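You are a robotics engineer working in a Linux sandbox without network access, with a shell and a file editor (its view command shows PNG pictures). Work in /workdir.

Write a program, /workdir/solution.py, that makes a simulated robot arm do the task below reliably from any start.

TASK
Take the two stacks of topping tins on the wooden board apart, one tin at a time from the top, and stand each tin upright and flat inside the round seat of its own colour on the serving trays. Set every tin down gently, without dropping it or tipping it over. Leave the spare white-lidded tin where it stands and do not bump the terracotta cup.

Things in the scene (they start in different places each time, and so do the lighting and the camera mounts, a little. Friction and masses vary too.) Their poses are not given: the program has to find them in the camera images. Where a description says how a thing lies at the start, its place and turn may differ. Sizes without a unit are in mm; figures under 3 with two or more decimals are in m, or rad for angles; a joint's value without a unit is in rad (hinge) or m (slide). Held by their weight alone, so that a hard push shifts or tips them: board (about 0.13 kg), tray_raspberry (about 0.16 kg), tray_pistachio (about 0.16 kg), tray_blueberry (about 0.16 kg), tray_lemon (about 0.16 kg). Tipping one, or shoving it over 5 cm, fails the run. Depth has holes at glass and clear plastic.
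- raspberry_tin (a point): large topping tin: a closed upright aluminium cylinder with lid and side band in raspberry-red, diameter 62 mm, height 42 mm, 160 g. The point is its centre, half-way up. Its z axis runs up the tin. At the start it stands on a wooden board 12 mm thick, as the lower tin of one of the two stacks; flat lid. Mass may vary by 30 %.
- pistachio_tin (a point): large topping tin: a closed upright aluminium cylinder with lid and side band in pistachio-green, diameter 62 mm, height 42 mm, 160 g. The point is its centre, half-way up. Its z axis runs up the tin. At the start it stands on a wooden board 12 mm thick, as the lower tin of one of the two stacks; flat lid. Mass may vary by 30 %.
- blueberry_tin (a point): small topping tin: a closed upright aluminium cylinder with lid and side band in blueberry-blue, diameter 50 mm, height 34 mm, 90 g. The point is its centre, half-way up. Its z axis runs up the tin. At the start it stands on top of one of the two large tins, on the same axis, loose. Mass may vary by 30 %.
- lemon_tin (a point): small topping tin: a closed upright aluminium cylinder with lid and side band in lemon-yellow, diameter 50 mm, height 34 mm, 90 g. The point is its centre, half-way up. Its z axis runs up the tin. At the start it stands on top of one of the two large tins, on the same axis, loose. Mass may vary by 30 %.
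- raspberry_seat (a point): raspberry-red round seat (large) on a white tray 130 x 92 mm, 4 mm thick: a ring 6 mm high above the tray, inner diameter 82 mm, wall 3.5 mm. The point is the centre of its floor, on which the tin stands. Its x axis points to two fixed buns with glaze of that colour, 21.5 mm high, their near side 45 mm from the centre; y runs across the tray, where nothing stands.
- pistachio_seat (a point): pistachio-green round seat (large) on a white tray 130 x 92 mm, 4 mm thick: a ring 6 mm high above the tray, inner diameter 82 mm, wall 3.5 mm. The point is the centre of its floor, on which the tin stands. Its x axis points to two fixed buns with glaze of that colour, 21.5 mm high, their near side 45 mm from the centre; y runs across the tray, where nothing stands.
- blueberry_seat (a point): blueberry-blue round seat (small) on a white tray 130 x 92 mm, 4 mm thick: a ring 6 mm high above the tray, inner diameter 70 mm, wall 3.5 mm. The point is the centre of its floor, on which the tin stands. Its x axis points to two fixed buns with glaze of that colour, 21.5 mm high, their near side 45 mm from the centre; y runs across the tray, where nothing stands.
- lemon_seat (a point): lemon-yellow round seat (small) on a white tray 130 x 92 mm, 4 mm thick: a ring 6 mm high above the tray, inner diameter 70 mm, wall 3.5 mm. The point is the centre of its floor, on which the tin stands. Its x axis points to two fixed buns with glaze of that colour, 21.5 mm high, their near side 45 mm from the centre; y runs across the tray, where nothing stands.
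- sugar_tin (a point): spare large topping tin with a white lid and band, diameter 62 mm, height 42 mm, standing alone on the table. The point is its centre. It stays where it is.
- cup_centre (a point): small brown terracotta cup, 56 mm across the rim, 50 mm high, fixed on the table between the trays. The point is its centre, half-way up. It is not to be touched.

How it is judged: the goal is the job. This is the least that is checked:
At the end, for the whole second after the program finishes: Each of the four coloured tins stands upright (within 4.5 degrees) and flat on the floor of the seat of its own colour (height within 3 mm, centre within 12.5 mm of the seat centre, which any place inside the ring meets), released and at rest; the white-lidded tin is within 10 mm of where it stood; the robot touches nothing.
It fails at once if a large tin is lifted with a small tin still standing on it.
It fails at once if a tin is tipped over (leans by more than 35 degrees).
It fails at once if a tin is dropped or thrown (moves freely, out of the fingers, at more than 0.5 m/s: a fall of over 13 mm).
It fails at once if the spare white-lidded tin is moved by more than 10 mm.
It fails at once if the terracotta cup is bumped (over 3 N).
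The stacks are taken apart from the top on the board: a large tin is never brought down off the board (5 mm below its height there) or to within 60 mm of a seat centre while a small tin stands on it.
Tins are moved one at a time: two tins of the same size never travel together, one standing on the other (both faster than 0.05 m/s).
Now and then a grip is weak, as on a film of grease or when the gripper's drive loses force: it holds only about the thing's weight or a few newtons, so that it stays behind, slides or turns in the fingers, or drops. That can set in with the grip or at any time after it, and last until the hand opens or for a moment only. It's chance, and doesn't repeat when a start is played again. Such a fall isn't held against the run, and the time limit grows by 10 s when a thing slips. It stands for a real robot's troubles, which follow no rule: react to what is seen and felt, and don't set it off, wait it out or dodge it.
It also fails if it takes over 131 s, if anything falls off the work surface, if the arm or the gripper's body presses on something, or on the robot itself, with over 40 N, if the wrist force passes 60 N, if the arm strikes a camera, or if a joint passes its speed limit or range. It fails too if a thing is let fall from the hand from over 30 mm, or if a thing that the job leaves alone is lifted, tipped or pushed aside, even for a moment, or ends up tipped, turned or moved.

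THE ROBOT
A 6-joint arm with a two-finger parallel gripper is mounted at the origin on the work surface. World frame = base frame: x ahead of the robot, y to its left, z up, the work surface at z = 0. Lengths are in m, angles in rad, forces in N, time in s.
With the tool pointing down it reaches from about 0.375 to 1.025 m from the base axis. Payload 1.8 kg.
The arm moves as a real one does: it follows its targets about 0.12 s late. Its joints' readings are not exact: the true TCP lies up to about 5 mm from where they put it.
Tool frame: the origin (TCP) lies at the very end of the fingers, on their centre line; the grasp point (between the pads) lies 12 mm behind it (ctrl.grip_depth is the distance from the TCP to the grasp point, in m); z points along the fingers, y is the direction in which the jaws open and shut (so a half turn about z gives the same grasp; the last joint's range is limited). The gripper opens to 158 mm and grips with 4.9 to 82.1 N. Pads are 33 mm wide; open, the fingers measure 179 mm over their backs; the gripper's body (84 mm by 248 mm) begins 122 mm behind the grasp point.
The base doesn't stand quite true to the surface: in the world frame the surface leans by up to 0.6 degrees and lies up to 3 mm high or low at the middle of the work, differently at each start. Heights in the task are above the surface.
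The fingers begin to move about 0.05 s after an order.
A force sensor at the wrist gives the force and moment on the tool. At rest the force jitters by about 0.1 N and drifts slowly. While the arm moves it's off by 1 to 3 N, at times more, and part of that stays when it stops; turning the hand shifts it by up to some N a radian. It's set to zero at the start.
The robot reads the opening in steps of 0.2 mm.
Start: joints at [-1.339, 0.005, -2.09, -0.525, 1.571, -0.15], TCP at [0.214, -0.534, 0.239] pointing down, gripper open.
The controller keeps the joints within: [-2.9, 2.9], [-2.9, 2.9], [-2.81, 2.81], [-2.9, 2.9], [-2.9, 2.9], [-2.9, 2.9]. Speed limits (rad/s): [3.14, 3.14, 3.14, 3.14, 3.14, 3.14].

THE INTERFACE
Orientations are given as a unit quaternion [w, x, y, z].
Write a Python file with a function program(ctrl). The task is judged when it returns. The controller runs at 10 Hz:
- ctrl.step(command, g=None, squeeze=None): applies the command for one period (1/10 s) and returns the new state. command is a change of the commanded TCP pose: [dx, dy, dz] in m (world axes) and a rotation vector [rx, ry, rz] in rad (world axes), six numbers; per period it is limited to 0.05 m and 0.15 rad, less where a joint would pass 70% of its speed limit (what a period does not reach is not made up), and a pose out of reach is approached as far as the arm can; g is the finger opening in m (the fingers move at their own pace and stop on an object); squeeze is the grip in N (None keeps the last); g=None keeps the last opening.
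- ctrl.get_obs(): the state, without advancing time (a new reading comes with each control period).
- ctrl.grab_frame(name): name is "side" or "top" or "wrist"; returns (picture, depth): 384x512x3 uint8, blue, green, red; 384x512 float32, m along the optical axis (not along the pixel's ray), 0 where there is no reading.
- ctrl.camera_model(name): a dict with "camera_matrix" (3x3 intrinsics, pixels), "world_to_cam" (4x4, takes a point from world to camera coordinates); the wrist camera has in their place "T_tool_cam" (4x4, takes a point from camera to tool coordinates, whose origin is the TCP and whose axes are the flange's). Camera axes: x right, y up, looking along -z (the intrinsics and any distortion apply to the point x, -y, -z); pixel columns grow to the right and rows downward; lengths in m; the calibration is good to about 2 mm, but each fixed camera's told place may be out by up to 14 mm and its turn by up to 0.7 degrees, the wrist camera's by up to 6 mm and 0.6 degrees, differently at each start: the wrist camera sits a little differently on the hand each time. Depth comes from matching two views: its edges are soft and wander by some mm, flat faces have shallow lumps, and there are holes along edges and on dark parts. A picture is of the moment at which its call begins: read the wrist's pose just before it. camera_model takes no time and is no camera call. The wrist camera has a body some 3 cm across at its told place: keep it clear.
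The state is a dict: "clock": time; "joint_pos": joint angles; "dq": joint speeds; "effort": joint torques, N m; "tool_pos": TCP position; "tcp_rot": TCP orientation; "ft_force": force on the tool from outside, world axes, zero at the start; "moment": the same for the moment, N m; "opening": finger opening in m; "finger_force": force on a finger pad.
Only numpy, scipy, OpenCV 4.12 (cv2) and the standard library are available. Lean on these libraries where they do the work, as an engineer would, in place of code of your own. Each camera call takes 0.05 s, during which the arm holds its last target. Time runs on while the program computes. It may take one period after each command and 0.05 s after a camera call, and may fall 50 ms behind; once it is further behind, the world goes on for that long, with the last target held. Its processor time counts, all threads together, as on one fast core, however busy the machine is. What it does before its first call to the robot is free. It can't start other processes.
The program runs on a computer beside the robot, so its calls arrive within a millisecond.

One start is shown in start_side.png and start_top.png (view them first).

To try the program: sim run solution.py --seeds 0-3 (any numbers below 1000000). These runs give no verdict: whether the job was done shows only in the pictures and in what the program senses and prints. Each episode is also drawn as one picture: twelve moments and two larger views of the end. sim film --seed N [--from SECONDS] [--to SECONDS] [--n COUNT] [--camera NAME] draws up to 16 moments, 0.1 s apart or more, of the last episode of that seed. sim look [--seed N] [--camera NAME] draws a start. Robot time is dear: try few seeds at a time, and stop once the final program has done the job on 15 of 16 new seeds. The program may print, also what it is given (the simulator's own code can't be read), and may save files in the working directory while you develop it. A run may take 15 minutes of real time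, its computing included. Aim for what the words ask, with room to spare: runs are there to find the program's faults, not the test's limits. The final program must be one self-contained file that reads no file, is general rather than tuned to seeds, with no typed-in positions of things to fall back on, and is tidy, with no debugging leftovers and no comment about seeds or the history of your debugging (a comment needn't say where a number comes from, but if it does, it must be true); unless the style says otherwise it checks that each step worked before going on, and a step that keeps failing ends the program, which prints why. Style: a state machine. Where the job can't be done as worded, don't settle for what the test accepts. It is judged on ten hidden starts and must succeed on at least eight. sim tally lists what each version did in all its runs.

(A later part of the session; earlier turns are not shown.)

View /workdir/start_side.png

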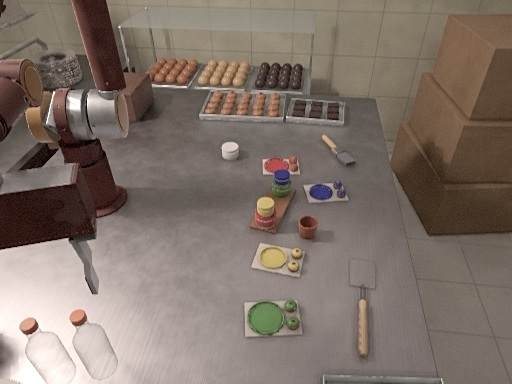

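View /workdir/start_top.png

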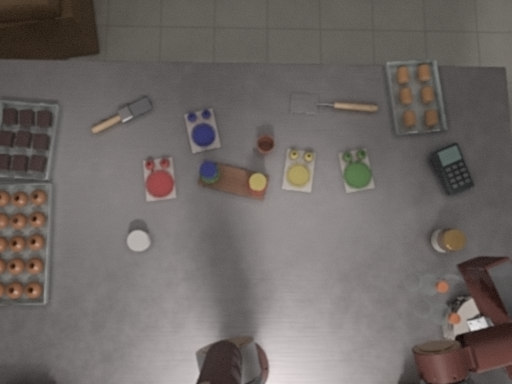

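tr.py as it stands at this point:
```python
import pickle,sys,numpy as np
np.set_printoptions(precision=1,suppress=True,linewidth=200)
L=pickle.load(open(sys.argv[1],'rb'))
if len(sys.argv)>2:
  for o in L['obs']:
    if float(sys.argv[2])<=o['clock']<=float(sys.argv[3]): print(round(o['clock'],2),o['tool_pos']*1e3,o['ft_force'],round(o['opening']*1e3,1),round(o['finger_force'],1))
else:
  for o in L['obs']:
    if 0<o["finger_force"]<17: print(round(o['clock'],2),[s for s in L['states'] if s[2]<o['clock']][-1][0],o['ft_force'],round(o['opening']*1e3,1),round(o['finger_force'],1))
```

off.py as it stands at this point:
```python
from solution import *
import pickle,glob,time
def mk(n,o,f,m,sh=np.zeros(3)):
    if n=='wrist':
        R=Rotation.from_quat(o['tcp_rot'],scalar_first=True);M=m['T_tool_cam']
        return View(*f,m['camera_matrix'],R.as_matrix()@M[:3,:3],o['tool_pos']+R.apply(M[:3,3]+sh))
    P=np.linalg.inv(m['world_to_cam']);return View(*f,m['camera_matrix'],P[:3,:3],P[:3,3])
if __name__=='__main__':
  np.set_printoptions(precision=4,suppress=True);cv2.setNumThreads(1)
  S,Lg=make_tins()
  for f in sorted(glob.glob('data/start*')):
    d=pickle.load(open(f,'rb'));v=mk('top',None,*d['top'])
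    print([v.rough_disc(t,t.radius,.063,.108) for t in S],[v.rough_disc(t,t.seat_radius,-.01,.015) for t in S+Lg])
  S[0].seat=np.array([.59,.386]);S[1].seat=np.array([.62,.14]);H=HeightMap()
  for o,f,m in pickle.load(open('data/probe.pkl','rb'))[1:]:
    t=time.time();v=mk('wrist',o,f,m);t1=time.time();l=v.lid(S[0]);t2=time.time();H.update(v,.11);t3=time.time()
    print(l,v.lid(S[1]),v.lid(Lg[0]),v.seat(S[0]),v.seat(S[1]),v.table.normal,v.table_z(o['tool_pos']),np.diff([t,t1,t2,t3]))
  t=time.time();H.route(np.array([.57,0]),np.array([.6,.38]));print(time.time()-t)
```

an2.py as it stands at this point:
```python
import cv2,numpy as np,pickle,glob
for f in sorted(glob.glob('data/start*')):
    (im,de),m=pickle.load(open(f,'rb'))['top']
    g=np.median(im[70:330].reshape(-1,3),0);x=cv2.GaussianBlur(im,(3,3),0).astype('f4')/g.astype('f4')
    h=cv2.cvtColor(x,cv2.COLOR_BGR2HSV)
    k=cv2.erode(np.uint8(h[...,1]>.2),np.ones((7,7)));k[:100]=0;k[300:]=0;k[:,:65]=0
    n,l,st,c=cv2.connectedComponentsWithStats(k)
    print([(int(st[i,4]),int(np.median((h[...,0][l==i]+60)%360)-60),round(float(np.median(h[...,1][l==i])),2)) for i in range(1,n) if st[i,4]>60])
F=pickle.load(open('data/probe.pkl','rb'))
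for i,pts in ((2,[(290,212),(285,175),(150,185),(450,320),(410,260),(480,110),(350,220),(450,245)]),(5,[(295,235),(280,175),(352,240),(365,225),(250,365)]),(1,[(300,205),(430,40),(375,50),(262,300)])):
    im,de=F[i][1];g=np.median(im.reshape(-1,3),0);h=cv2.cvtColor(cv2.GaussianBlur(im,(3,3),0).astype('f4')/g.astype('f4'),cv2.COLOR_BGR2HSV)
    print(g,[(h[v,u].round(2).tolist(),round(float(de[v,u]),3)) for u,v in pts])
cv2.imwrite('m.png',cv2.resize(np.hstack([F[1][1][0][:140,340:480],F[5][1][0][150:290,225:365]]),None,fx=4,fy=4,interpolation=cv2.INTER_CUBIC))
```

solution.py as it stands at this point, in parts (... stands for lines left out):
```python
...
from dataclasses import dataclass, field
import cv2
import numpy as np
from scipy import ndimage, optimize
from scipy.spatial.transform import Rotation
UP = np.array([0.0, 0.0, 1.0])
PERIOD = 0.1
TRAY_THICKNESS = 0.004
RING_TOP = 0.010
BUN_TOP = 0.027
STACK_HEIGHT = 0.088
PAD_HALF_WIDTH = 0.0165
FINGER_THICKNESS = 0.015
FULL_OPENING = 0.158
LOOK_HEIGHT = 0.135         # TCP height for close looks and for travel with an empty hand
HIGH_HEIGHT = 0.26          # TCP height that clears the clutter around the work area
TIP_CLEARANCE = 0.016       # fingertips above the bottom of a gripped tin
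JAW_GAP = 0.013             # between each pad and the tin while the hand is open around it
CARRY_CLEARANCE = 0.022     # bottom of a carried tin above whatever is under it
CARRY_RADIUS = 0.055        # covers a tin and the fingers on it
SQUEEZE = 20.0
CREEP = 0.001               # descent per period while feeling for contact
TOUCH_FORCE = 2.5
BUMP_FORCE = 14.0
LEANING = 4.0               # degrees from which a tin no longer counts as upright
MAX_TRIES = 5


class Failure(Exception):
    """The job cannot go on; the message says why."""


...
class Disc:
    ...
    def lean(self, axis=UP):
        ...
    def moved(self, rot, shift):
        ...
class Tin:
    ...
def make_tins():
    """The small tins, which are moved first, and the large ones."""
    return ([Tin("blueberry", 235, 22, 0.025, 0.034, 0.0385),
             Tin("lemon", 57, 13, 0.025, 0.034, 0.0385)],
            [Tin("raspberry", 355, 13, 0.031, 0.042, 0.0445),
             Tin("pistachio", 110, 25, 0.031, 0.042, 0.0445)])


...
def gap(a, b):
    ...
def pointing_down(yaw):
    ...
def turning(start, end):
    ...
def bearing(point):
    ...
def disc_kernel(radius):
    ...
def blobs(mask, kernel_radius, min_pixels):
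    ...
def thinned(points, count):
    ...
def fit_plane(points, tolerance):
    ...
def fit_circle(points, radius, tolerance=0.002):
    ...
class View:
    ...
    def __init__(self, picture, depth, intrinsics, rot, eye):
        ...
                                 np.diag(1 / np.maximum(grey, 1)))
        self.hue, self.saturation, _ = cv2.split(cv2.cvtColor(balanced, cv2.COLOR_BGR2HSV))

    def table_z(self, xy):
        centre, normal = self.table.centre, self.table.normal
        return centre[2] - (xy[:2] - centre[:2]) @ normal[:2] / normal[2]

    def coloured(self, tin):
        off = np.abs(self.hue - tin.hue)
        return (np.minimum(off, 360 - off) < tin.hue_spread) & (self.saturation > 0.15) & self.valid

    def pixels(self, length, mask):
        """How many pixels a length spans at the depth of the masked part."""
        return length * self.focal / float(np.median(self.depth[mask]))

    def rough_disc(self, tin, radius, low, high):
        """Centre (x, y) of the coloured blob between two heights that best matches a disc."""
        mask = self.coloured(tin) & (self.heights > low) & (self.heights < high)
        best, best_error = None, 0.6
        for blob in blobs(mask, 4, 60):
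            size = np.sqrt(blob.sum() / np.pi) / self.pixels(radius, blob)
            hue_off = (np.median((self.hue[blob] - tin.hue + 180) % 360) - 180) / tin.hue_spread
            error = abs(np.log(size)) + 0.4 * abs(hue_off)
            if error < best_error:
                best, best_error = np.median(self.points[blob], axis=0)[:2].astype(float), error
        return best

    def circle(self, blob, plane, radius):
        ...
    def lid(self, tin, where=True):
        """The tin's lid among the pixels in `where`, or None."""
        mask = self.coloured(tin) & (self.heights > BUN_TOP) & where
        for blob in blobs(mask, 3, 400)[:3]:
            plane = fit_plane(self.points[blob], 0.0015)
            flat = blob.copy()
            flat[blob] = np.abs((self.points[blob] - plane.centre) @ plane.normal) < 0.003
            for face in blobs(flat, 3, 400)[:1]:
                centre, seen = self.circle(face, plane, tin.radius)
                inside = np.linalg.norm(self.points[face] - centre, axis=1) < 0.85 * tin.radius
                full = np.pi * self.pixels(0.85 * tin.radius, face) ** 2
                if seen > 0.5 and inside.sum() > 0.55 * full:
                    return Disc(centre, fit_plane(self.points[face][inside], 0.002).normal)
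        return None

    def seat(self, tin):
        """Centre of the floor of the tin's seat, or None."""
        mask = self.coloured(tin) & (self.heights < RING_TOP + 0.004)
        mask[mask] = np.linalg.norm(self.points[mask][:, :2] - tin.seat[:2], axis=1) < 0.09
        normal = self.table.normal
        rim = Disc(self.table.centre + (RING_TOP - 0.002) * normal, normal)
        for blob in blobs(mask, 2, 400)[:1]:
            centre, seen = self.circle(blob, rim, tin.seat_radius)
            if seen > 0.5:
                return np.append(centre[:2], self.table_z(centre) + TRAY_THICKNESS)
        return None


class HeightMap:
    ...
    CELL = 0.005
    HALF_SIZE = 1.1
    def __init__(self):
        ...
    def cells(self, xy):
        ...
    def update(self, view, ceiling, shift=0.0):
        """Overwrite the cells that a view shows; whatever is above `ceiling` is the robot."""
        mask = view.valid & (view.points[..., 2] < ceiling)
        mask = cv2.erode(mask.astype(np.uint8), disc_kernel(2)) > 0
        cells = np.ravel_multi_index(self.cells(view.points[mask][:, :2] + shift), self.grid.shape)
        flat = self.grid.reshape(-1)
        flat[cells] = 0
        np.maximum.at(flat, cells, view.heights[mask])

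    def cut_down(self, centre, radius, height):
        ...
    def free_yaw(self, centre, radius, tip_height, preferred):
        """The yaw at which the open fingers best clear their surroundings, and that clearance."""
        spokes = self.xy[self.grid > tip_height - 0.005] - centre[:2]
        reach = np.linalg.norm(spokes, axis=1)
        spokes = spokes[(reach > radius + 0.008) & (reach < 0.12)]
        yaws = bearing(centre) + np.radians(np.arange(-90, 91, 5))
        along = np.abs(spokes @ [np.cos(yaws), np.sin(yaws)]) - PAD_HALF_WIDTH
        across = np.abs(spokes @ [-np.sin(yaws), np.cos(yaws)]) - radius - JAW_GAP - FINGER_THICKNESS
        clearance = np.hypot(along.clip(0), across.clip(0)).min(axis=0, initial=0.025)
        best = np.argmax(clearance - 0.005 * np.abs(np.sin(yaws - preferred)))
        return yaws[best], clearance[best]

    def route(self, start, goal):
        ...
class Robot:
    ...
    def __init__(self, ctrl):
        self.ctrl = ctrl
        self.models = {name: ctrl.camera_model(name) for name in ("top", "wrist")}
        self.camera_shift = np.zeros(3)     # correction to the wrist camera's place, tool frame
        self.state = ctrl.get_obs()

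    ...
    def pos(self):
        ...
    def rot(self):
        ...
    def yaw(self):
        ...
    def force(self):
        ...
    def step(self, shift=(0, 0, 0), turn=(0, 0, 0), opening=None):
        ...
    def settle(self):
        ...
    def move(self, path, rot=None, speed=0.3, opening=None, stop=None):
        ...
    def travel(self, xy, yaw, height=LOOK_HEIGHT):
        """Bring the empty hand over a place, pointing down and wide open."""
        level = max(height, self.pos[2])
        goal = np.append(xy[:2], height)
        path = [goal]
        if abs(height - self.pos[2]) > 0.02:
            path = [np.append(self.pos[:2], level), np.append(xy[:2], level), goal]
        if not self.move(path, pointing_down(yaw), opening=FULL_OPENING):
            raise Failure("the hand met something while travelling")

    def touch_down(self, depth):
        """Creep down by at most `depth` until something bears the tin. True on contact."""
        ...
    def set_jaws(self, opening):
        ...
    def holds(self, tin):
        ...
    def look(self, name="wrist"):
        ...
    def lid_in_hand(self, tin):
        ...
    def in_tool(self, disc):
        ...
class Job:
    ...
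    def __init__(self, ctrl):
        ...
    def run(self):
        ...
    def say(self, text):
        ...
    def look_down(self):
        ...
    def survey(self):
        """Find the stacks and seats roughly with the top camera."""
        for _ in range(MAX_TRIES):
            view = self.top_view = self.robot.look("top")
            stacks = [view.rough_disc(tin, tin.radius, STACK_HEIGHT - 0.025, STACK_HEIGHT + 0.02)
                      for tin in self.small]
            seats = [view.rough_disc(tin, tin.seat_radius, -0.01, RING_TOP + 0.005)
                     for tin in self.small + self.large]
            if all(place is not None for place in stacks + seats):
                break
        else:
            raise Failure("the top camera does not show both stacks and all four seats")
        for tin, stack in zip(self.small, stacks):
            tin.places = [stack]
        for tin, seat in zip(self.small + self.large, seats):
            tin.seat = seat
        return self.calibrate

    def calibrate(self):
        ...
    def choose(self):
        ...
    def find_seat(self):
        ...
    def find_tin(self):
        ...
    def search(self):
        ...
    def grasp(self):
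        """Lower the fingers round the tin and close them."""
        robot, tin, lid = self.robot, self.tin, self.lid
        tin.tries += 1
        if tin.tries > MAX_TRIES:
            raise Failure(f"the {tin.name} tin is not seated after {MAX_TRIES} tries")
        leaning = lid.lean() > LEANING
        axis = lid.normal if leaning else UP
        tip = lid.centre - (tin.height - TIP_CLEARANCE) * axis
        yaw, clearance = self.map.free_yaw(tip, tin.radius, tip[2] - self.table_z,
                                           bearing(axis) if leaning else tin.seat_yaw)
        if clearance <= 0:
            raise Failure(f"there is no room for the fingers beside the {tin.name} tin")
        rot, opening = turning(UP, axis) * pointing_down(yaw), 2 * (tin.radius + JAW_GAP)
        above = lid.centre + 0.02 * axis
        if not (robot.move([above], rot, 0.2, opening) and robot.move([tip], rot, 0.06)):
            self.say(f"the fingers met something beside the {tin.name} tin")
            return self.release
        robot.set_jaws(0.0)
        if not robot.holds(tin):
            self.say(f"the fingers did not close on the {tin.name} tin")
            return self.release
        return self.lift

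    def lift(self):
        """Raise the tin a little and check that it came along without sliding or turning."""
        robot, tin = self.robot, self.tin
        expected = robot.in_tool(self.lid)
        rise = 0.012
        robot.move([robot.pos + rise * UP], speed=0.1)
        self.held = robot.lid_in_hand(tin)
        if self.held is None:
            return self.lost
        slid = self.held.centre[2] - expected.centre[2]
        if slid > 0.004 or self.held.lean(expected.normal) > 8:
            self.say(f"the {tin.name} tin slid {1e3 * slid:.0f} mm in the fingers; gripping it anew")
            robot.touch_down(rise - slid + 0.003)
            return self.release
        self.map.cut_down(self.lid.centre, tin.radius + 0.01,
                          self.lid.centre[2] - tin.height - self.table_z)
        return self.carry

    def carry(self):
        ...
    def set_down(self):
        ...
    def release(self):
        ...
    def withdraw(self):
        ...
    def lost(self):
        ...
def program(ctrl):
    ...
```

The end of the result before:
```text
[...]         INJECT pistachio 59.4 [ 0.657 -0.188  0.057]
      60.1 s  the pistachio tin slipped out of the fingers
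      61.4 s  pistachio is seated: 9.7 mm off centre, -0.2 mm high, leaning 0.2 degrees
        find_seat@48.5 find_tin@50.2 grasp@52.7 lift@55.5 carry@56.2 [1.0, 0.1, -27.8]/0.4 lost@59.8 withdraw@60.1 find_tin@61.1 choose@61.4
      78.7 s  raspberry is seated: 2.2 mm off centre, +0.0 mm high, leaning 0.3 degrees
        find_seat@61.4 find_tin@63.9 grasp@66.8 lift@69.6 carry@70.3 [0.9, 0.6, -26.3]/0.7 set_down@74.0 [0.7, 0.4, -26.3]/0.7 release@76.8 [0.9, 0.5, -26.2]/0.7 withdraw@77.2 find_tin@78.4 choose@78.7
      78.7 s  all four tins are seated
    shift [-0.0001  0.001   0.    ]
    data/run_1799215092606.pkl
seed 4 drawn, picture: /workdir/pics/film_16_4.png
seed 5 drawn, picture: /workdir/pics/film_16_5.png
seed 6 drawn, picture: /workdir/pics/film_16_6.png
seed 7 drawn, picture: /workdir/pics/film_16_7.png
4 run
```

```bash
cd /workdir; python3 tr.py data/run_1799215093185.pkl 67.0 68.8; python3 tr.py data/run_1799215093185.pkl 45.3 47.2; cat > v.py <<'E'
from off import *
L=pickle.load(open('data/run_1799215093185.pkl','rb'))
fr=L['frames'];I=[fr[-1][2][0]]
p=fr[-1][1]['tool_pos'];c=((p[:2]+1.1)/.005).astype(int)
g=L['grid'][c[0]-24:c[0]+24,c[1]-32:c[1]+32][::-1,::-1]
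I.append(cv2.applyColorMap(cv2.resize(np.uint8(np.clip(g/.1,0,1)*255),(512,384),interpolation=0),cv2.COLORMAP_TURBO))
I+=[f[2][0] for f in fr if 41.9<f[1]['clock']<43.1][-1:]
I+=[f[2][0] for f in fr if 69.7<f[1]['clock']<70.4][-1:]
L=pickle.load(open('data/run_1799215097414.pkl','rb'))
I+=[f[2][0] for f in L['frames'] if 16<f[1]['clock']<18.3][:2]
cv2.imwrite('m.png',np.vstack([np.hstack(I[:3]),np.hstack(I[3:6])]))
E
python3 v.py
```

View /workdir/m.png

```text
67.05 [485.3 -18.   51.2] [ 4.4 -1.9 -1.2] 61.7 20.0
67.15 [495.2 -35.1  46.5] [ 4.  -2.7 -0.5] 61.7 20.0
67.25 [503.2 -51.9  38.9] [ 3.3 -1.  -1.4] 63.7 0.0
67.35 [512.4 -69.9  34.2] [ 3.5 -1.2 -1.8] 64.8 0.9
67.45 [525.5 -89.6  35.2] [ 5.2  1.1 -0.7] 58.4 1.3
67.55 [ 535.9 -109.3   35.1] [ 3.8 -1.7 -1.8] 56.4 19.0
67.65 [ 545.6 -127.4   35.2] [ 7.2 -4.8 -0.6] 56.4 19.0
67.75 [ 547.2 -130.3   34.9] [ 5.1 -1.4 -0.6] 56.4 19.0
67.85 [ 546.9 -130.3   34.7] [ 4.3 -1.2  3.1] 56.6 19.0
67.95 [ 546.7 -130.3   34.7] [ 4.8 -1.3  3.7] 56.6 19.1
68.05 [ 546.7 -130.3   34.7] [ 5.1 -1.6  4.1] 56.6 19.2
68.15 [ 546.6 -130.3   34.7] [ 5.  -1.6  4.5] 56.6 19.2
68.25 [ 546.6 -130.3   34.6] [ 3.6 -1.   7.7] 56.6 18.9
68.35 [ 546.9 -130.4   34.5] [ 2.3 -0.6 12.8] 56.6 18.7
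68.45 [ 545.6 -129.8   33.2] [ 5.1 -1.1  1. ] 63.0 0.0
68.55 [ 545.3 -129.6   33. ] [ 4.2 -0.6  0.8] 83.5 0.0
68.65 [ 544.6 -129.6   32.5] [ 3.3 -1.5 -0.7] 87.5 0.0
68.75 [ 545.8 -129.9   33.5] [ 5.1 -1.4  1.6] 87.9 0.0
45.35 [ 605.2 -271.    19.7] [ 4.  -1.8 -0.1] 76.1 0.0
45.45 [ 605.4 -271.2   19.8] [ 4.1 -1.7  0.2] 69.5 0.0
45.55 [ 605.5 -271.2   19.8] [ 4.2 -1.7  0.4] 49.7 20.0
45.65 [ 605.4 -271.2   19.8] [ 4.1 -1.5  0.3] 49.7 20.0
45.75 [ 605.5 -271.1   19.8] [ 4.3 -1.5 -0. ] 49.9 5.0
45.85 [ 605.5 -271.1   19.8] [ 4.2 -1.8  0.3] 49.9 3.1
45.95 [ 604.9 -271.    20.7] [ 3.6 -1.6 -1. ] 49.9 3.0
46.05 [ 604.9 -270.9   24.7] [ 3.7 -1.6  0.2] 49.9 3.0
46.15 [ 604.7 -270.8   28.4] [ 3.7 -2.  -0.2] 49.9 3.0
46.25 [ 604.6 -270.7   30.4] [ 3.8 -1.6 -0. ] 49.9 3.0
46.35 [ 604.3 -270.6   30.7] [ 4.1 -1.6  0. ] 49.9 3.0
46.5 [ 604.3 -270.5   30.8] [ 4.1 -1.5  0.1] 49.9 3.0
46.6 [ 604.3 -270.5   30.8] [ 4.  -1.5  0. ] 49.9 3.0
46.7 [ 604.3 -270.5   30.8] [ 4.1 -1.7  0.1] 49.9 3.0
46.8 [ 604.4 -270.5   30.4] [ 4.5 -1.4  0.6] 49.9 3.0
46.9 [ 604.2 -270.5   28.6] [ 3.8 -1.2  0. ] 49.9 3.0
47.0 [ 604.5 -270.5   27.1] [ 4.2 -1.5  0.5] 49.9 3.0
47.1 [ 604.6 -270.6   25.7] [ 3.9 -1.2  0.3] 49.9 3.0
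47.2 [ 604.7 -270.8   24.5] [ 4.  -2.  -0.3] 56.4 0.0
```

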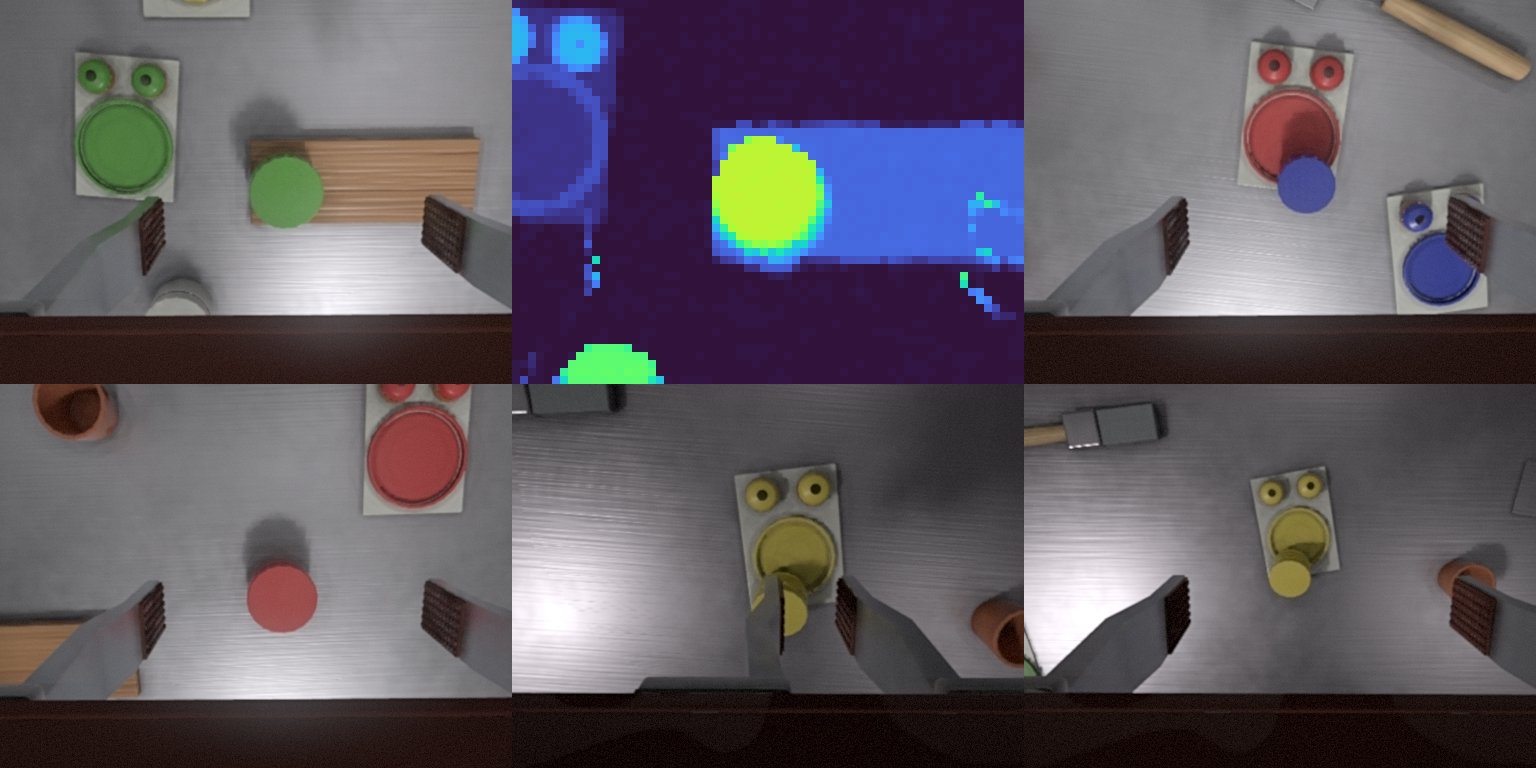

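```bash
cd /workdir; python3 - <<'E'
s=open('solution.py').read()
def rep(a,b):
    global s
    assert s.count(a)==1,a
    s=s.replace(a,b)
rep("""        mask = view.valid & (view.points[..., 2] < ceiling)
        mask = cv2.erode(mask.astype(np.uint8), disc_kernel(2)) > 0
""","""        robot = (view.valid & (view.points[..., 2] > ceiling)).astype(np.uint8)
        mask = view.valid & (cv2.dilate(robot, disc_kernel(9)) == 0)    # depth edges are soft
""")
rep("""        spokes = self.xy[self.grid > tip_height - 0.005] - centre[:2]
        reach = np.linalg.norm(spokes, axis=1)
        spokes = spokes[(reach > radius + 0.008) & (reach < 0.12)]
""","""        reach = np.linalg.norm(self.xy - centre[:2], axis=-1)
        tall = (self.grid > tip_height - 0.005) & (reach > radius + JAW_GAP) & (reach < 0.12)
        spokes = self.xy[ndimage.binary_opening(tall, np.ones((2, 2)))] - centre[:2]
""")
rep("""        best = np.argmax(clearance - 0.005 * np.abs(np.sin(yaws - preferred)))""",
"""        best = np.argmax(clearance * (1 - 0.2 * np.abs(np.sin(yaws - preferred))))""")
rep("tin.radius + 0.01,\n","tin.radius + JAW_GAP,\n")
rep("""            raise Failure("the hand met something while travelling")
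""","""            raise Failure("the hand met something while travelling")
        if self.state["opening"] < 0.9 * FULL_OPENING:
            self.set_jaws(FULL_OPENING)
""")
rep("""        if slid > 0.004 or self.held.lean(expected.normal) > 8:
            self.say(f"the {tin.name} tin slid {1e3 * slid:.0f} mm in the fingers; gripping it anew")
""","""        grip = robot.state["finger_force"]
        if slid > 0.004 or self.held.lean(expected.normal) > 8 or grip < SQUEEZE / 2:
            self.say(f"poor grip on the {tin.name} tin ({grip:.0f} N, slid {1e3 * slid:.0f} mm); "
                     "gripping it anew")
""")
rep("check that it came along without sliding or turning.","check that it came along, firmly held and unturned.")
rep("""        leaning = lid.lean() > LEANING
""","""        if lid.lean() > TIPPED:
            raise Failure(f"the {tin.name} tin has tipped over")
        leaning = lid.lean() > LEANING
""")
rep("MAX_TRIES = 5","TIPPED = 35.0               # degrees from which it counts as tipped over\nMAX_TRIES = 5")
open('solution.py','w').write(s)
E
cat > st.py <<'E'
from off import *
import sys
cv2.setNumThreads(1);np.set_printoptions(precision=2,suppress=True)
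rec=[];oc=View.circle
def circ(s,b,p,r):
    c,seen=oc(s,b,p,r);ins=np.linalg.norm(s.points[b]-c,axis=1)<.85*r
    rec.append((seen,ins.sum()/(np.pi*s.pixels(.85*r,b)**2),np.percentile(s.saturation[b],5),np.median(s.hue[b])));return c,seen
View.circle=circ
S={}
for f in sorted(glob.glob('data/run_*'))[int(sys.argv[1]):]:
    L=pickle.load(open(f,'rb'));T={t['name']:Tin(**t) for t in L['tins']};H=HeightMap()
    for n,o,fr,sh,(st,name,_) in L['frames']:
        if n=='top': H.update(mk(n,o,fr,L['models'][n]),.21)
        if not name: continue
        v=mk(n,o,fr,L['models'][n],sh);t=T[name]
        if st in('find_seat','find_tin'): H.update(v,o['tool_pos'][2]-.02)
        if st=='find_seat':
            r=v.seat(t)
            if r is not None: S.setdefault('seat_clear',[]).append([H.free_yaw(r,t.radius,.02,0)[1]*1e3])
        elif st=='find_tin':
            r=v.lid(t)
            if r and gap(r.centre,o['tool_pos'])<.03 and gap(r.centre,t.seat)>.012:
                S.setdefault('tin_clear',[]).append([H.free_yaw(r.centre,t.radius,r.centre[2]-t.height+.016-v.table_z(r.centre),0)[1]*1e3])
        else: r=v.lid(t,np.linalg.norm(v.points-o['tool_pos'],axis=-1)<.06)
        if r is None: print('none',f,st,name,round(o['clock'],1))
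        else: S.setdefault((st if st[0]=='f' else 'hand',name),[]).append(rec[-1])
        if st=='find_tin' and r and gap(r.centre,t.seat)<.012:
            q=v.seat(t); S.setdefault('reseat',[]).append([rec[-1][0],-1 if q is None else gap(q,t.seat)*1e3])
    F=np.array([o['ft_force'] for o in L['obs']]);b=F[0].copy();m=0
    for x,o in zip(F,L['obs']):
        if o['tool_pos'][2]>.04:m=max(m,np.linalg.norm(x-b))
        b+=.2*(x-b)
    S.setdefault('force',[]).append([m])
for k in sorted(S,key=str): print(k,len(S[k]),np.min(S[k],0),np.median(S[k],0),np.max(S[k],0))
E
python3 st.py 0
```

```text
none data/run_1799214942698.pkl find_tin pistachio 49.2
none data/run_1799215092606.pkl find_tin pistachio 51.5
none data/run_1799215093440.pkl find_tin raspberry 71.4
none data/run_1799215097414.pkl find_tin lemon 16.9
none data/run_1799215097414.pkl search lemon 18.2
none data/run_1799215097414.pkl find_tin raspberry 53.9
none data/run_1799215097414.pkl find_tin pistachio 81.2
('find_seat', 'blueberry') 9 [  1.     0.27   0.2  232.93] [  1.     0.97   0.26 234.53] [  1.     0.97   0.27 237.57]
('find_seat', 'lemon') 8 [ 0.96  0.96  0.22 49.48] [ 1.    0.97  0.23 52.57] [ 1.    0.97  0.24 55.96]
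('find_seat', 'pistachio') 8 [  1.     0.96   0.22 101.42] [  1.     0.97   0.24 104.26] [  1.     0.97   0.25 106.78]
('find_seat', 'raspberry') 8 [1.   0.97 0.26 1.52] [  1.     0.97   0.34 180.42] [  1.     0.97   0.39 359.27]
('find_tin', 'blueberry') 26 [  0.67   0.9    0.3  232.45] [  0.96   0.97   0.48 234.31] [  1.     0.99   0.57 236.81]
('find_tin', 'lemon') 22 [ 0.79  0.9   0.32 48.83] [ 0.92  0.97  0.46 53.82] [ 1.    0.98  0.51 57.51]
('find_tin', 'pistachio') 19 [  0.58   0.71   0.2  102.18] [  0.96   0.97   0.41 106.14] [  1.     0.98   0.46 110.77]
('find_tin', 'raspberry') 22 [0.83 0.96 0.41 0.31] [  0.96   0.97   0.52 180.37] [  1.     1.     0.58 359.59]
('hand', 'blueberry') 37 [  1.     0.94   0.38 232.92] [  1.     0.95   0.49 234.91] [  1.     0.96   0.57 237.23]
('hand', 'lemon') 36 [ 0.96  0.94  0.39 48.72] [ 1.    0.95  0.47 53.28] [ 1.    0.96  0.52 64.17]
('hand', 'pistachio') 26 [  1.     0.94   0.37 101.73] [  1.     0.94   0.41 105.67] [  1.     0.95   0.47 116.75]
('hand', 'raspberry') 34 [0.96 0.94 0.34 0.56] [  1.     0.94   0.51 358.37] [  1.     0.95   0.61 359.66]
force 8 [3.64] [4.6] [5.42]
reseat 32 [0.71 0.  ] [0.92 0.16] [1.   4.26]
seat_clear 33 [20.49] [25.] [25.]
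tin_clear 44 [21.16] [25.] [25.]
```

```bash
cd /workdir; mkdir -p looks; for s in $(seq 100 159); do f=$(sim look --seed $s --camera top | sed 's/picture: //'); mv $f looks/$s.png; done; cat > gl.py <<'E'
from solution import *
import glob
S,L=make_tins();R=[]
for f in sorted(glob.glob('looks/*')):
    im=cv2.imread(f);g=np.median(im[70:330].reshape(-1,3),0);h,s,v=cv2.split(cv2.cvtColor(cv2.GaussianBlur(im,(3,3),0).astype('f4')/g.astype('f4'),cv2.COLOR_BGR2HSV))
    out=[];lo=1
    for t in S+L:
        m=(abs((h-t.hue+180)%360-180)<t.hue_spread)&(s>.15);m[:90]=0;m[290:]=0;m[:,:62]=0;m[:,430:]=0
        b=blobs(m,4,60)[:2 if t in S else 1];out.append([(int(x.sum()),round(float(np.median(s[x])),2)) for x in b])
        lo=min([lo]+[o[1] for o in out[-1]]+([0] if len(b)<(2 if t in S else 1) else []))
    R.append((lo,f,out))
R.sort()
for r in R[:9]:print(r)
cv2.imwrite('m.png',np.vstack([np.hstack([cv2.imread(r[1]) for r in R[i:i+3]]) for i in (0,3)]))
E
python3 gl.py
```

View /workdir/m.png

```text
(0, 'looks/151.png', [[(248, 0.41)], [(497, 0.37), (180, 0.33)], [(881, 0.46)], [(529, 0.26)]])
(0.19, 'looks/102.png', [[(471, 0.42), (278, 0.42)], [(580, 0.4), (193, 0.37)], [(707, 0.33)], [(462, 0.19)]])
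(0.19, 'looks/143.png', [[(359, 0.19), (214, 0.46)], [(531, 0.36), (316, 0.36)], [(732, 0.43)], [(650, 0.36)]])
(0.19, 'looks/158.png', [[(461, 0.44), (208, 0.42)], [(533, 0.4), (346, 0.28)], [(661, 0.4)], [(507, 0.19)]])
(0.22, 'looks/132.png', [[(423, 0.35), (241, 0.45)], [(683, 0.38), (189, 0.42)], [(634, 0.53)], [(567, 0.22)]])
(0.28, 'looks/127.png', [[(499, 0.5), (241, 0.36)], [(464, 0.39), (190, 0.39)], [(959, 0.44)], [(563, 0.28)]])
(0.28, 'looks/133.png', [[(458, 0.43), (283, 0.47)], [(545, 0.41), (230, 0.38)], [(683, 0.49)], [(584, 0.28)]])
(0.28, 'looks/153.png', [[(435, 0.47), (206, 0.44)], [(535, 0.36), (308, 0.35)], [(857, 0.46)], [(553, 0.28)]])
(0.29, 'looks/122.png', [[(514, 0.45), (259, 0.41)], [(457, 0.36), (124, 0.37)], [(629, 0.29)], [(558, 0.3)]])
```

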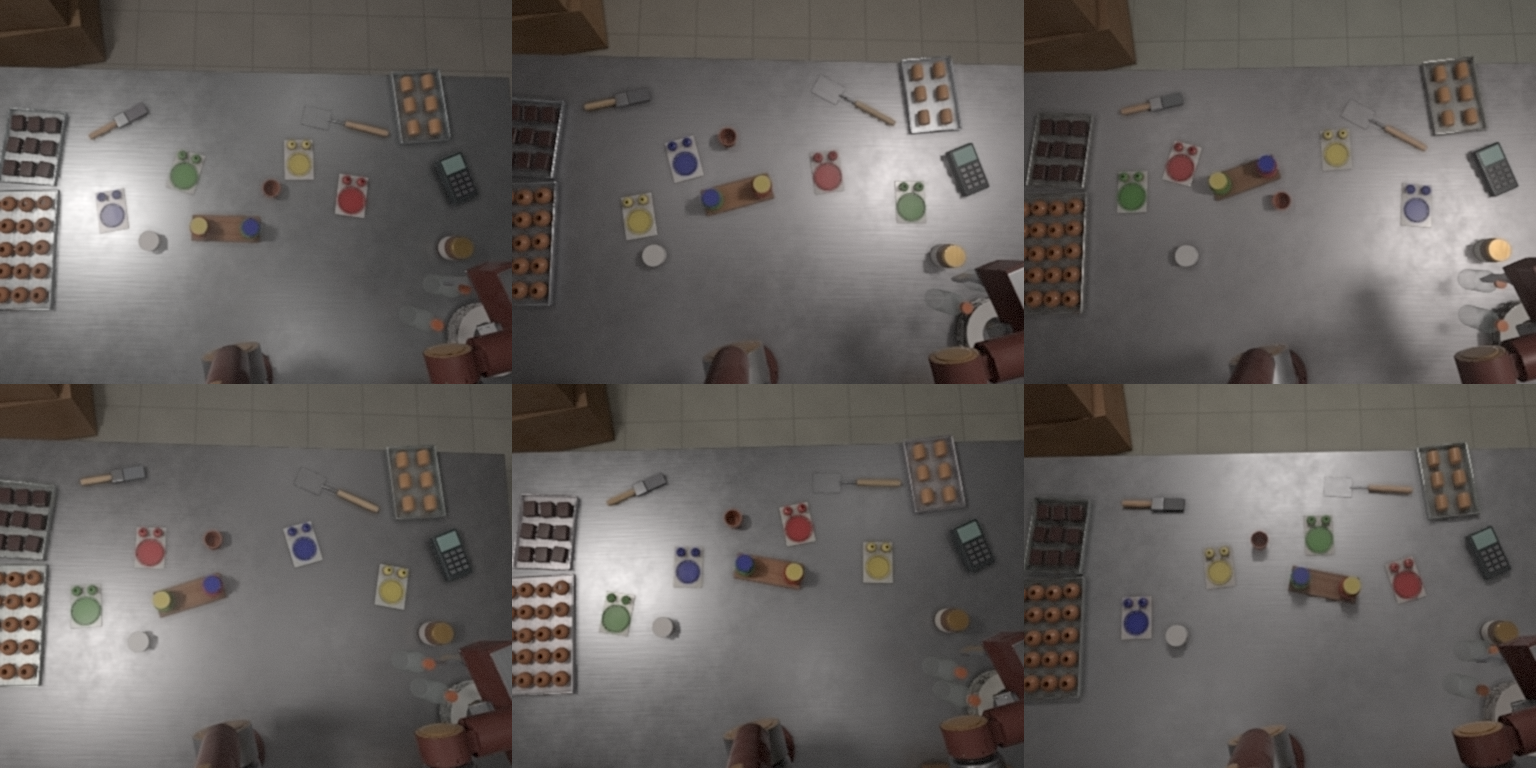

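```bash
cd /workdir; python3 - <<'E'
s=open('solution.py').read()
def rep(a,b):
    global s
    assert s.count(a)==1,a
    s=s.replace(a,b)
rep('''    def coloured(self, tin):
        off = np.abs(self.hue - tin.hue)
        return (np.minimum(off, 360 - off) < tin.hue_spread) & (self.saturation > 0.15) & self.valid
''','''    def coloured(self, tin, where, kernel_radius, min_pixels):
        """Blobs of the tin's colour within `where`: vivid ones first, then those paled by glare."""
        off = np.abs(self.hue - tin.hue)
        mask = (np.minimum(off, 360 - off) < tin.hue_spread) & self.valid & where
        for saturation in (0.15, 0.08):
            yield from blobs(mask & (self.saturation > saturation), kernel_radius, min_pixels)[:4]
''')
rep('''        mask = self.coloured(tin) & (self.heights > low) & (self.heights < high)
        best, best_error = None, 0.6
        for blob in blobs(mask, 4, 60):
''','''        best, best_error = None, 0.6
        for blob in self.coloured(tin, (self.heights > low) & (self.heights < high), 3, 60):
''')
rep('''            error = abs(np.log(size)) + 0.4 * abs(hue_off)
''','''            spread = np.linalg.eigvalsh(np.cov(self.points[blob][:, :2].T))
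            error = abs(np.log(size)) + 0.4 * abs(hue_off) + 0.25 * np.log(spread[1] / spread[0])
''')
rep("best, best_error = None, 0.6","best, best_error = None, 0.7")
rep('''        mask = self.coloured(tin) & (self.heights > BUN_TOP) & where
        for blob in blobs(mask, 3, 400)[:3]:
''','''        for blob in self.coloured(tin, (self.heights > BUN_TOP) & where, 3, 400):
''')
rep('''                if seen > 0.5 and inside.sum() > 0.55 * full:''','''                if seen > 0.5 and 0.55 * full < inside.sum() and face.sum() < 1.8 * full:''')
rep('''        mask = self.coloured(tin) & (self.heights < RING_TOP + 0.004)
        mask[mask] = np.linalg.norm(self.points[mask][:, :2] - tin.seat[:2], axis=1) < 0.09
''','''        near = np.hypot(self.points[..., 0] - tin.seat[0], self.points[..., 1] - tin.seat[1]) < 0.09
''')
rep("for blob in blobs(mask, 2, 400)[:1]:","for blob in self.coloured(tin, near & (self.heights < RING_TOP + 0.004), 2, 1000):")
rep('''            if seen > 0.5:
''','''            if seen > 0.6:
''')
rep('"lemon", 57, 13','"lemon", 56, 14');rep('"raspberry", 355, 13','"raspberry", 356, 13')
rep('''        for _ in range(MAX_TRIES):
            view = self.top_view = self.robot.look("top")
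            stacks = [view.rough_disc(tin, tin.radius, STACK_HEIGHT - 0.025, STACK_HEIGHT + 0.02)
                      for tin in self.small]
            seats = [view.rough_disc(tin, tin.seat_radius, -0.01, RING_TOP + 0.005)
                     for tin in self.small + self.large]
            if all(place is not None for place in stacks + seats):
                break
        else:
            raise Failure("the top camera does not show both stacks and all four seats")
        for tin, stack in zip(self.small, stacks):
            tin.places = [stack]
        for tin, seat in zip(self.small + self.large, seats):
            tin.seat = seat
        return self.calibrate
''','''        tins = self.small + self.large
        for camera in ("top", "top", "side", "side"):
            view = self.robot.look(camera)
            self.top_view = self.top_view or view
            for tin in self.small:
                if not tin.places:
                    stack = view.rough_disc(tin, tin.radius, STACK_HEIGHT - 0.02, STACK_HEIGHT + 0.02)
                    tin.places = [] if stack is None else [stack]
            for tin in tins:
                if tin.seat is None:
                    tin.seat = view.rough_disc(tin, tin.seat_radius, -0.01, RING_TOP + 0.005)
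            if all(tin.places for tin in self.small) and all(tin.seat is not None for tin in tins):
                return self.calibrate
        raise Failure("the fixed cameras do not show both stacks and all four seats")
''')
rep("Find the stacks and seats roughly with the top camera.","Find the stacks and seats roughly from the top, or failing that from the side.")
rep('for name in ("top", "wrist")','for name in ("top", "side", "wrist")')
open('solution.py','w').write(s)
E
cat > t2.py <<'E'
from off import *
np.set_printoptions(precision=3,suppress=True);S,Lg=make_tins()
for f in sorted(glob.glob('data/start*')):
    d=pickle.load(open(f,'rb'));R=[]
    for c in('top','side'):
        v=mk(c,None,*d[c]);R.append([v.rough_disc(t,t.radius,.068,.108) for t in S]+[v.rough_disc(t,t.seat_radius,-.01,.015) for t in S+Lg])
        if c=='top':
            w=(abs(v.heights-.042)<.006)&(v.saturation<.2)&(v.points[...,1]>0)&(v.points[...,1]<.45)&(v.points[...,0]>.25);w=blobs(w,3,50)[0]
            print('white',np.median(v.saturation[w]),np.median(v.hue[w]),'table',np.percentile(v.saturation[(abs(v.heights)<.002)&v.valid],[50,95]),R[0][1],end=' ')
    print([None if b is None else round(gap(a,b)*1e3) for a,b in zip(*R)])
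im=cv2.imread('looks/151.png');g=np.median(im[70:330].reshape(-1,3),0);print(cv2.cvtColor(cv2.GaussianBlur(im,(3,3),0).astype('f4')/g.astype('f4'),cv2.COLOR_BGR2HSV)[214,95:130:3].T)
E
python3 t2.py; python3 st.py 0; sed -i 's/s>.15/s>.08/' gl.py; python3 gl.py
```

```text
white 0.009433271 137.4393 table [0.032 0.037] [ 0.609 -0.041] [10, 13, 9, 7, 15, 17]
white 0.014580154 153.23984 table [0.021 0.033] [ 0.513 -0.114] [6, 7, 12, None, 5, 10]
white 0.040968325 98.70655 table [0.019 0.027] [0.452 0.045] [17, 14, 7, 5, 3, 5]
white 0.013353427 39.336716 table [0.024 0.031] [0.462 0.066] [30, 33, 24, 26, 26, 22]
white 0.032949675 136.67873 table [0.016 0.025] [0.499 0.042] [12, 12, 16, 19, 17, 16]
white 0.04745526 114.94741 table [0.025 0.036] [0.415 0.176] [16, 15, 2, 8, 1, 17]
white 0.04008235 132.2989 table [0.021 0.029] [ 0.479 -0.086] [11, 12, 18, 21, 15, 15]
[[193.024 210.731 239.004 234.405 238.399 235.175 235.754 236.683 236.764
  237.44  233.712 192.471]
 [  0.026   0.019   0.058   0.091   0.096   0.107   0.114   0.124   0.124
    0.114   0.038   0.024]
 [  2.347   2.01    1.465   1.614   1.634   1.663   1.634   1.554   1.545
    1.386   1.614   2.05 ]]
none data/run_1799214942698.pkl find_tin pistachio 49.2
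none data/run_1799215092606.pkl find_tin pistachio 51.5
none data/run_1799215093440.pkl find_tin raspberry 71.4
none data/run_1799215097414.pkl find_tin lemon 16.9
none data/run_1799215097414.pkl search lemon 18.2
none data/run_1799215097414.pkl find_tin raspberry 53.9
none data/run_1799215097414.pkl find_tin pistachio 81.2
('find_seat', 'blueberry') 9 [  1.     0.27   0.2  232.93] [  1.     0.97   0.26 234.53] [  1.     0.97   0.27 237.57]
('find_seat', 'lemon') 8 [ 0.96  0.96  0.22 49.48] [ 1.    0.97  0.23 52.57] [ 1.    0.97  0.24 55.96]
('find_seat', 'pistachio') 8 [  1.     0.96   0.22 101.42] [  1.     0.97   0.24 104.26] [  1.     0.97   0.25 106.78]
('find_seat', 'raspberry') 8 [1.   0.97 0.26 1.52] [  1.     0.97   0.34 180.42] [  1.     0.97   0.39 359.27]
('find_tin', 'blueberry') 26 [  0.67   0.9    0.3  232.45] [  0.96   0.97   0.48 234.31] [  1.     0.99   0.57 236.81]
('find_tin', 'lemon') 22 [ 0.79  0.9   0.32 48.83] [ 0.92  0.97  0.46 53.82] [ 1.    0.98  0.51 57.51]
('find_tin', 'pistachio') 19 [  0.58   0.71   0.2  102.18] [  0.96   0.97   0.41 106.14] [  1.     0.98   0.46 110.77]
('find_tin', 'raspberry') 22 [0.83 0.96 0.41 0.31] [  0.96   0.97   0.52 180.37] [  1.     1.     0.58 359.59]
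('hand', 'blueberry') 37 [  1.     0.94   0.38 232.92] [  1.     0.95   0.49 234.91] [  1.     0.96   0.57 237.23]
('hand', 'lemon') 36 [ 0.96  0.94  0.39 48.72] [ 1.    0.95  0.47 53.28] [ 1.    0.96  0.52 64.17]
('hand', 'pistachio') 26 [  1.     0.94   0.37 101.73] [  1.     0.94   0.41 105.67] [  1.     0.95   0.47 116.75]
('hand', 'raspberry') 34 [0.96 0.94 0.34 0.56] [  1.     0.94   0.51 358.37] [  1.     0.95   0.61 359.66]
force 8 [3.64] [4.6] [5.42]
reseat 32 [0.71 0.  ] [0.92 0.16] [1.   4.26]
seat_clear 33 [20.49] [25.] [25.]
tin_clear 44 [21.16] [25.] [25.]
(0.1, 'looks/151.png', [[(332, 0.1), (269, 0.39)], [(830, 0.28), (214, 0.32)], [(1008, 0.41)], [(815, 0.22)]])
(0.18, 'looks/102.png', [[(555, 0.39), (306, 0.41)], [(973, 0.3), (211, 0.37)], [(952, 0.31)], [(627, 0.18)]])
(0.18, 'looks/143.png', [[(483, 0.18), (232, 0.46)], [(904, 0.28), (349, 0.35)], [(957, 0.39)], [(913, 0.32)]])
(0.18, 'looks/158.png', [[(550, 0.4), (211, 0.42)], [(951, 0.29), (380, 0.28)], [(907, 0.36)], [(890, 0.18)]])
(0.22, 'looks/132.png', [[(488, 0.34), (259, 0.44)], [(990, 0.3), (217, 0.41)], [(658, 0.53)], [(747, 0.22)]])
(0.25, 'looks/122.png', [[(721, 0.37), (289, 0.39)], [(533, 0.35), (147, 0.37)], [(929, 0.25)], [(746, 0.27)]])
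(0.25, 'looks/133.png', [[(561, 0.39), (308, 0.45)], [(940, 0.3), (249, 0.38)], [(960, 0.41)], [(871, 0.25)]])
(0.26, 'looks/115.png', [[(529, 0.47), (187, 0.44)], [(920, 0.26), (392, 0.36)], [(885, 0.41)], [(919, 0.3)]])
(0.26, 'looks/146.png', [[(548, 0.45), (257, 0.41)], [(803, 0.26), (213, 0.39)], [(965, 0.4)], [(979, 0.32)]])
```

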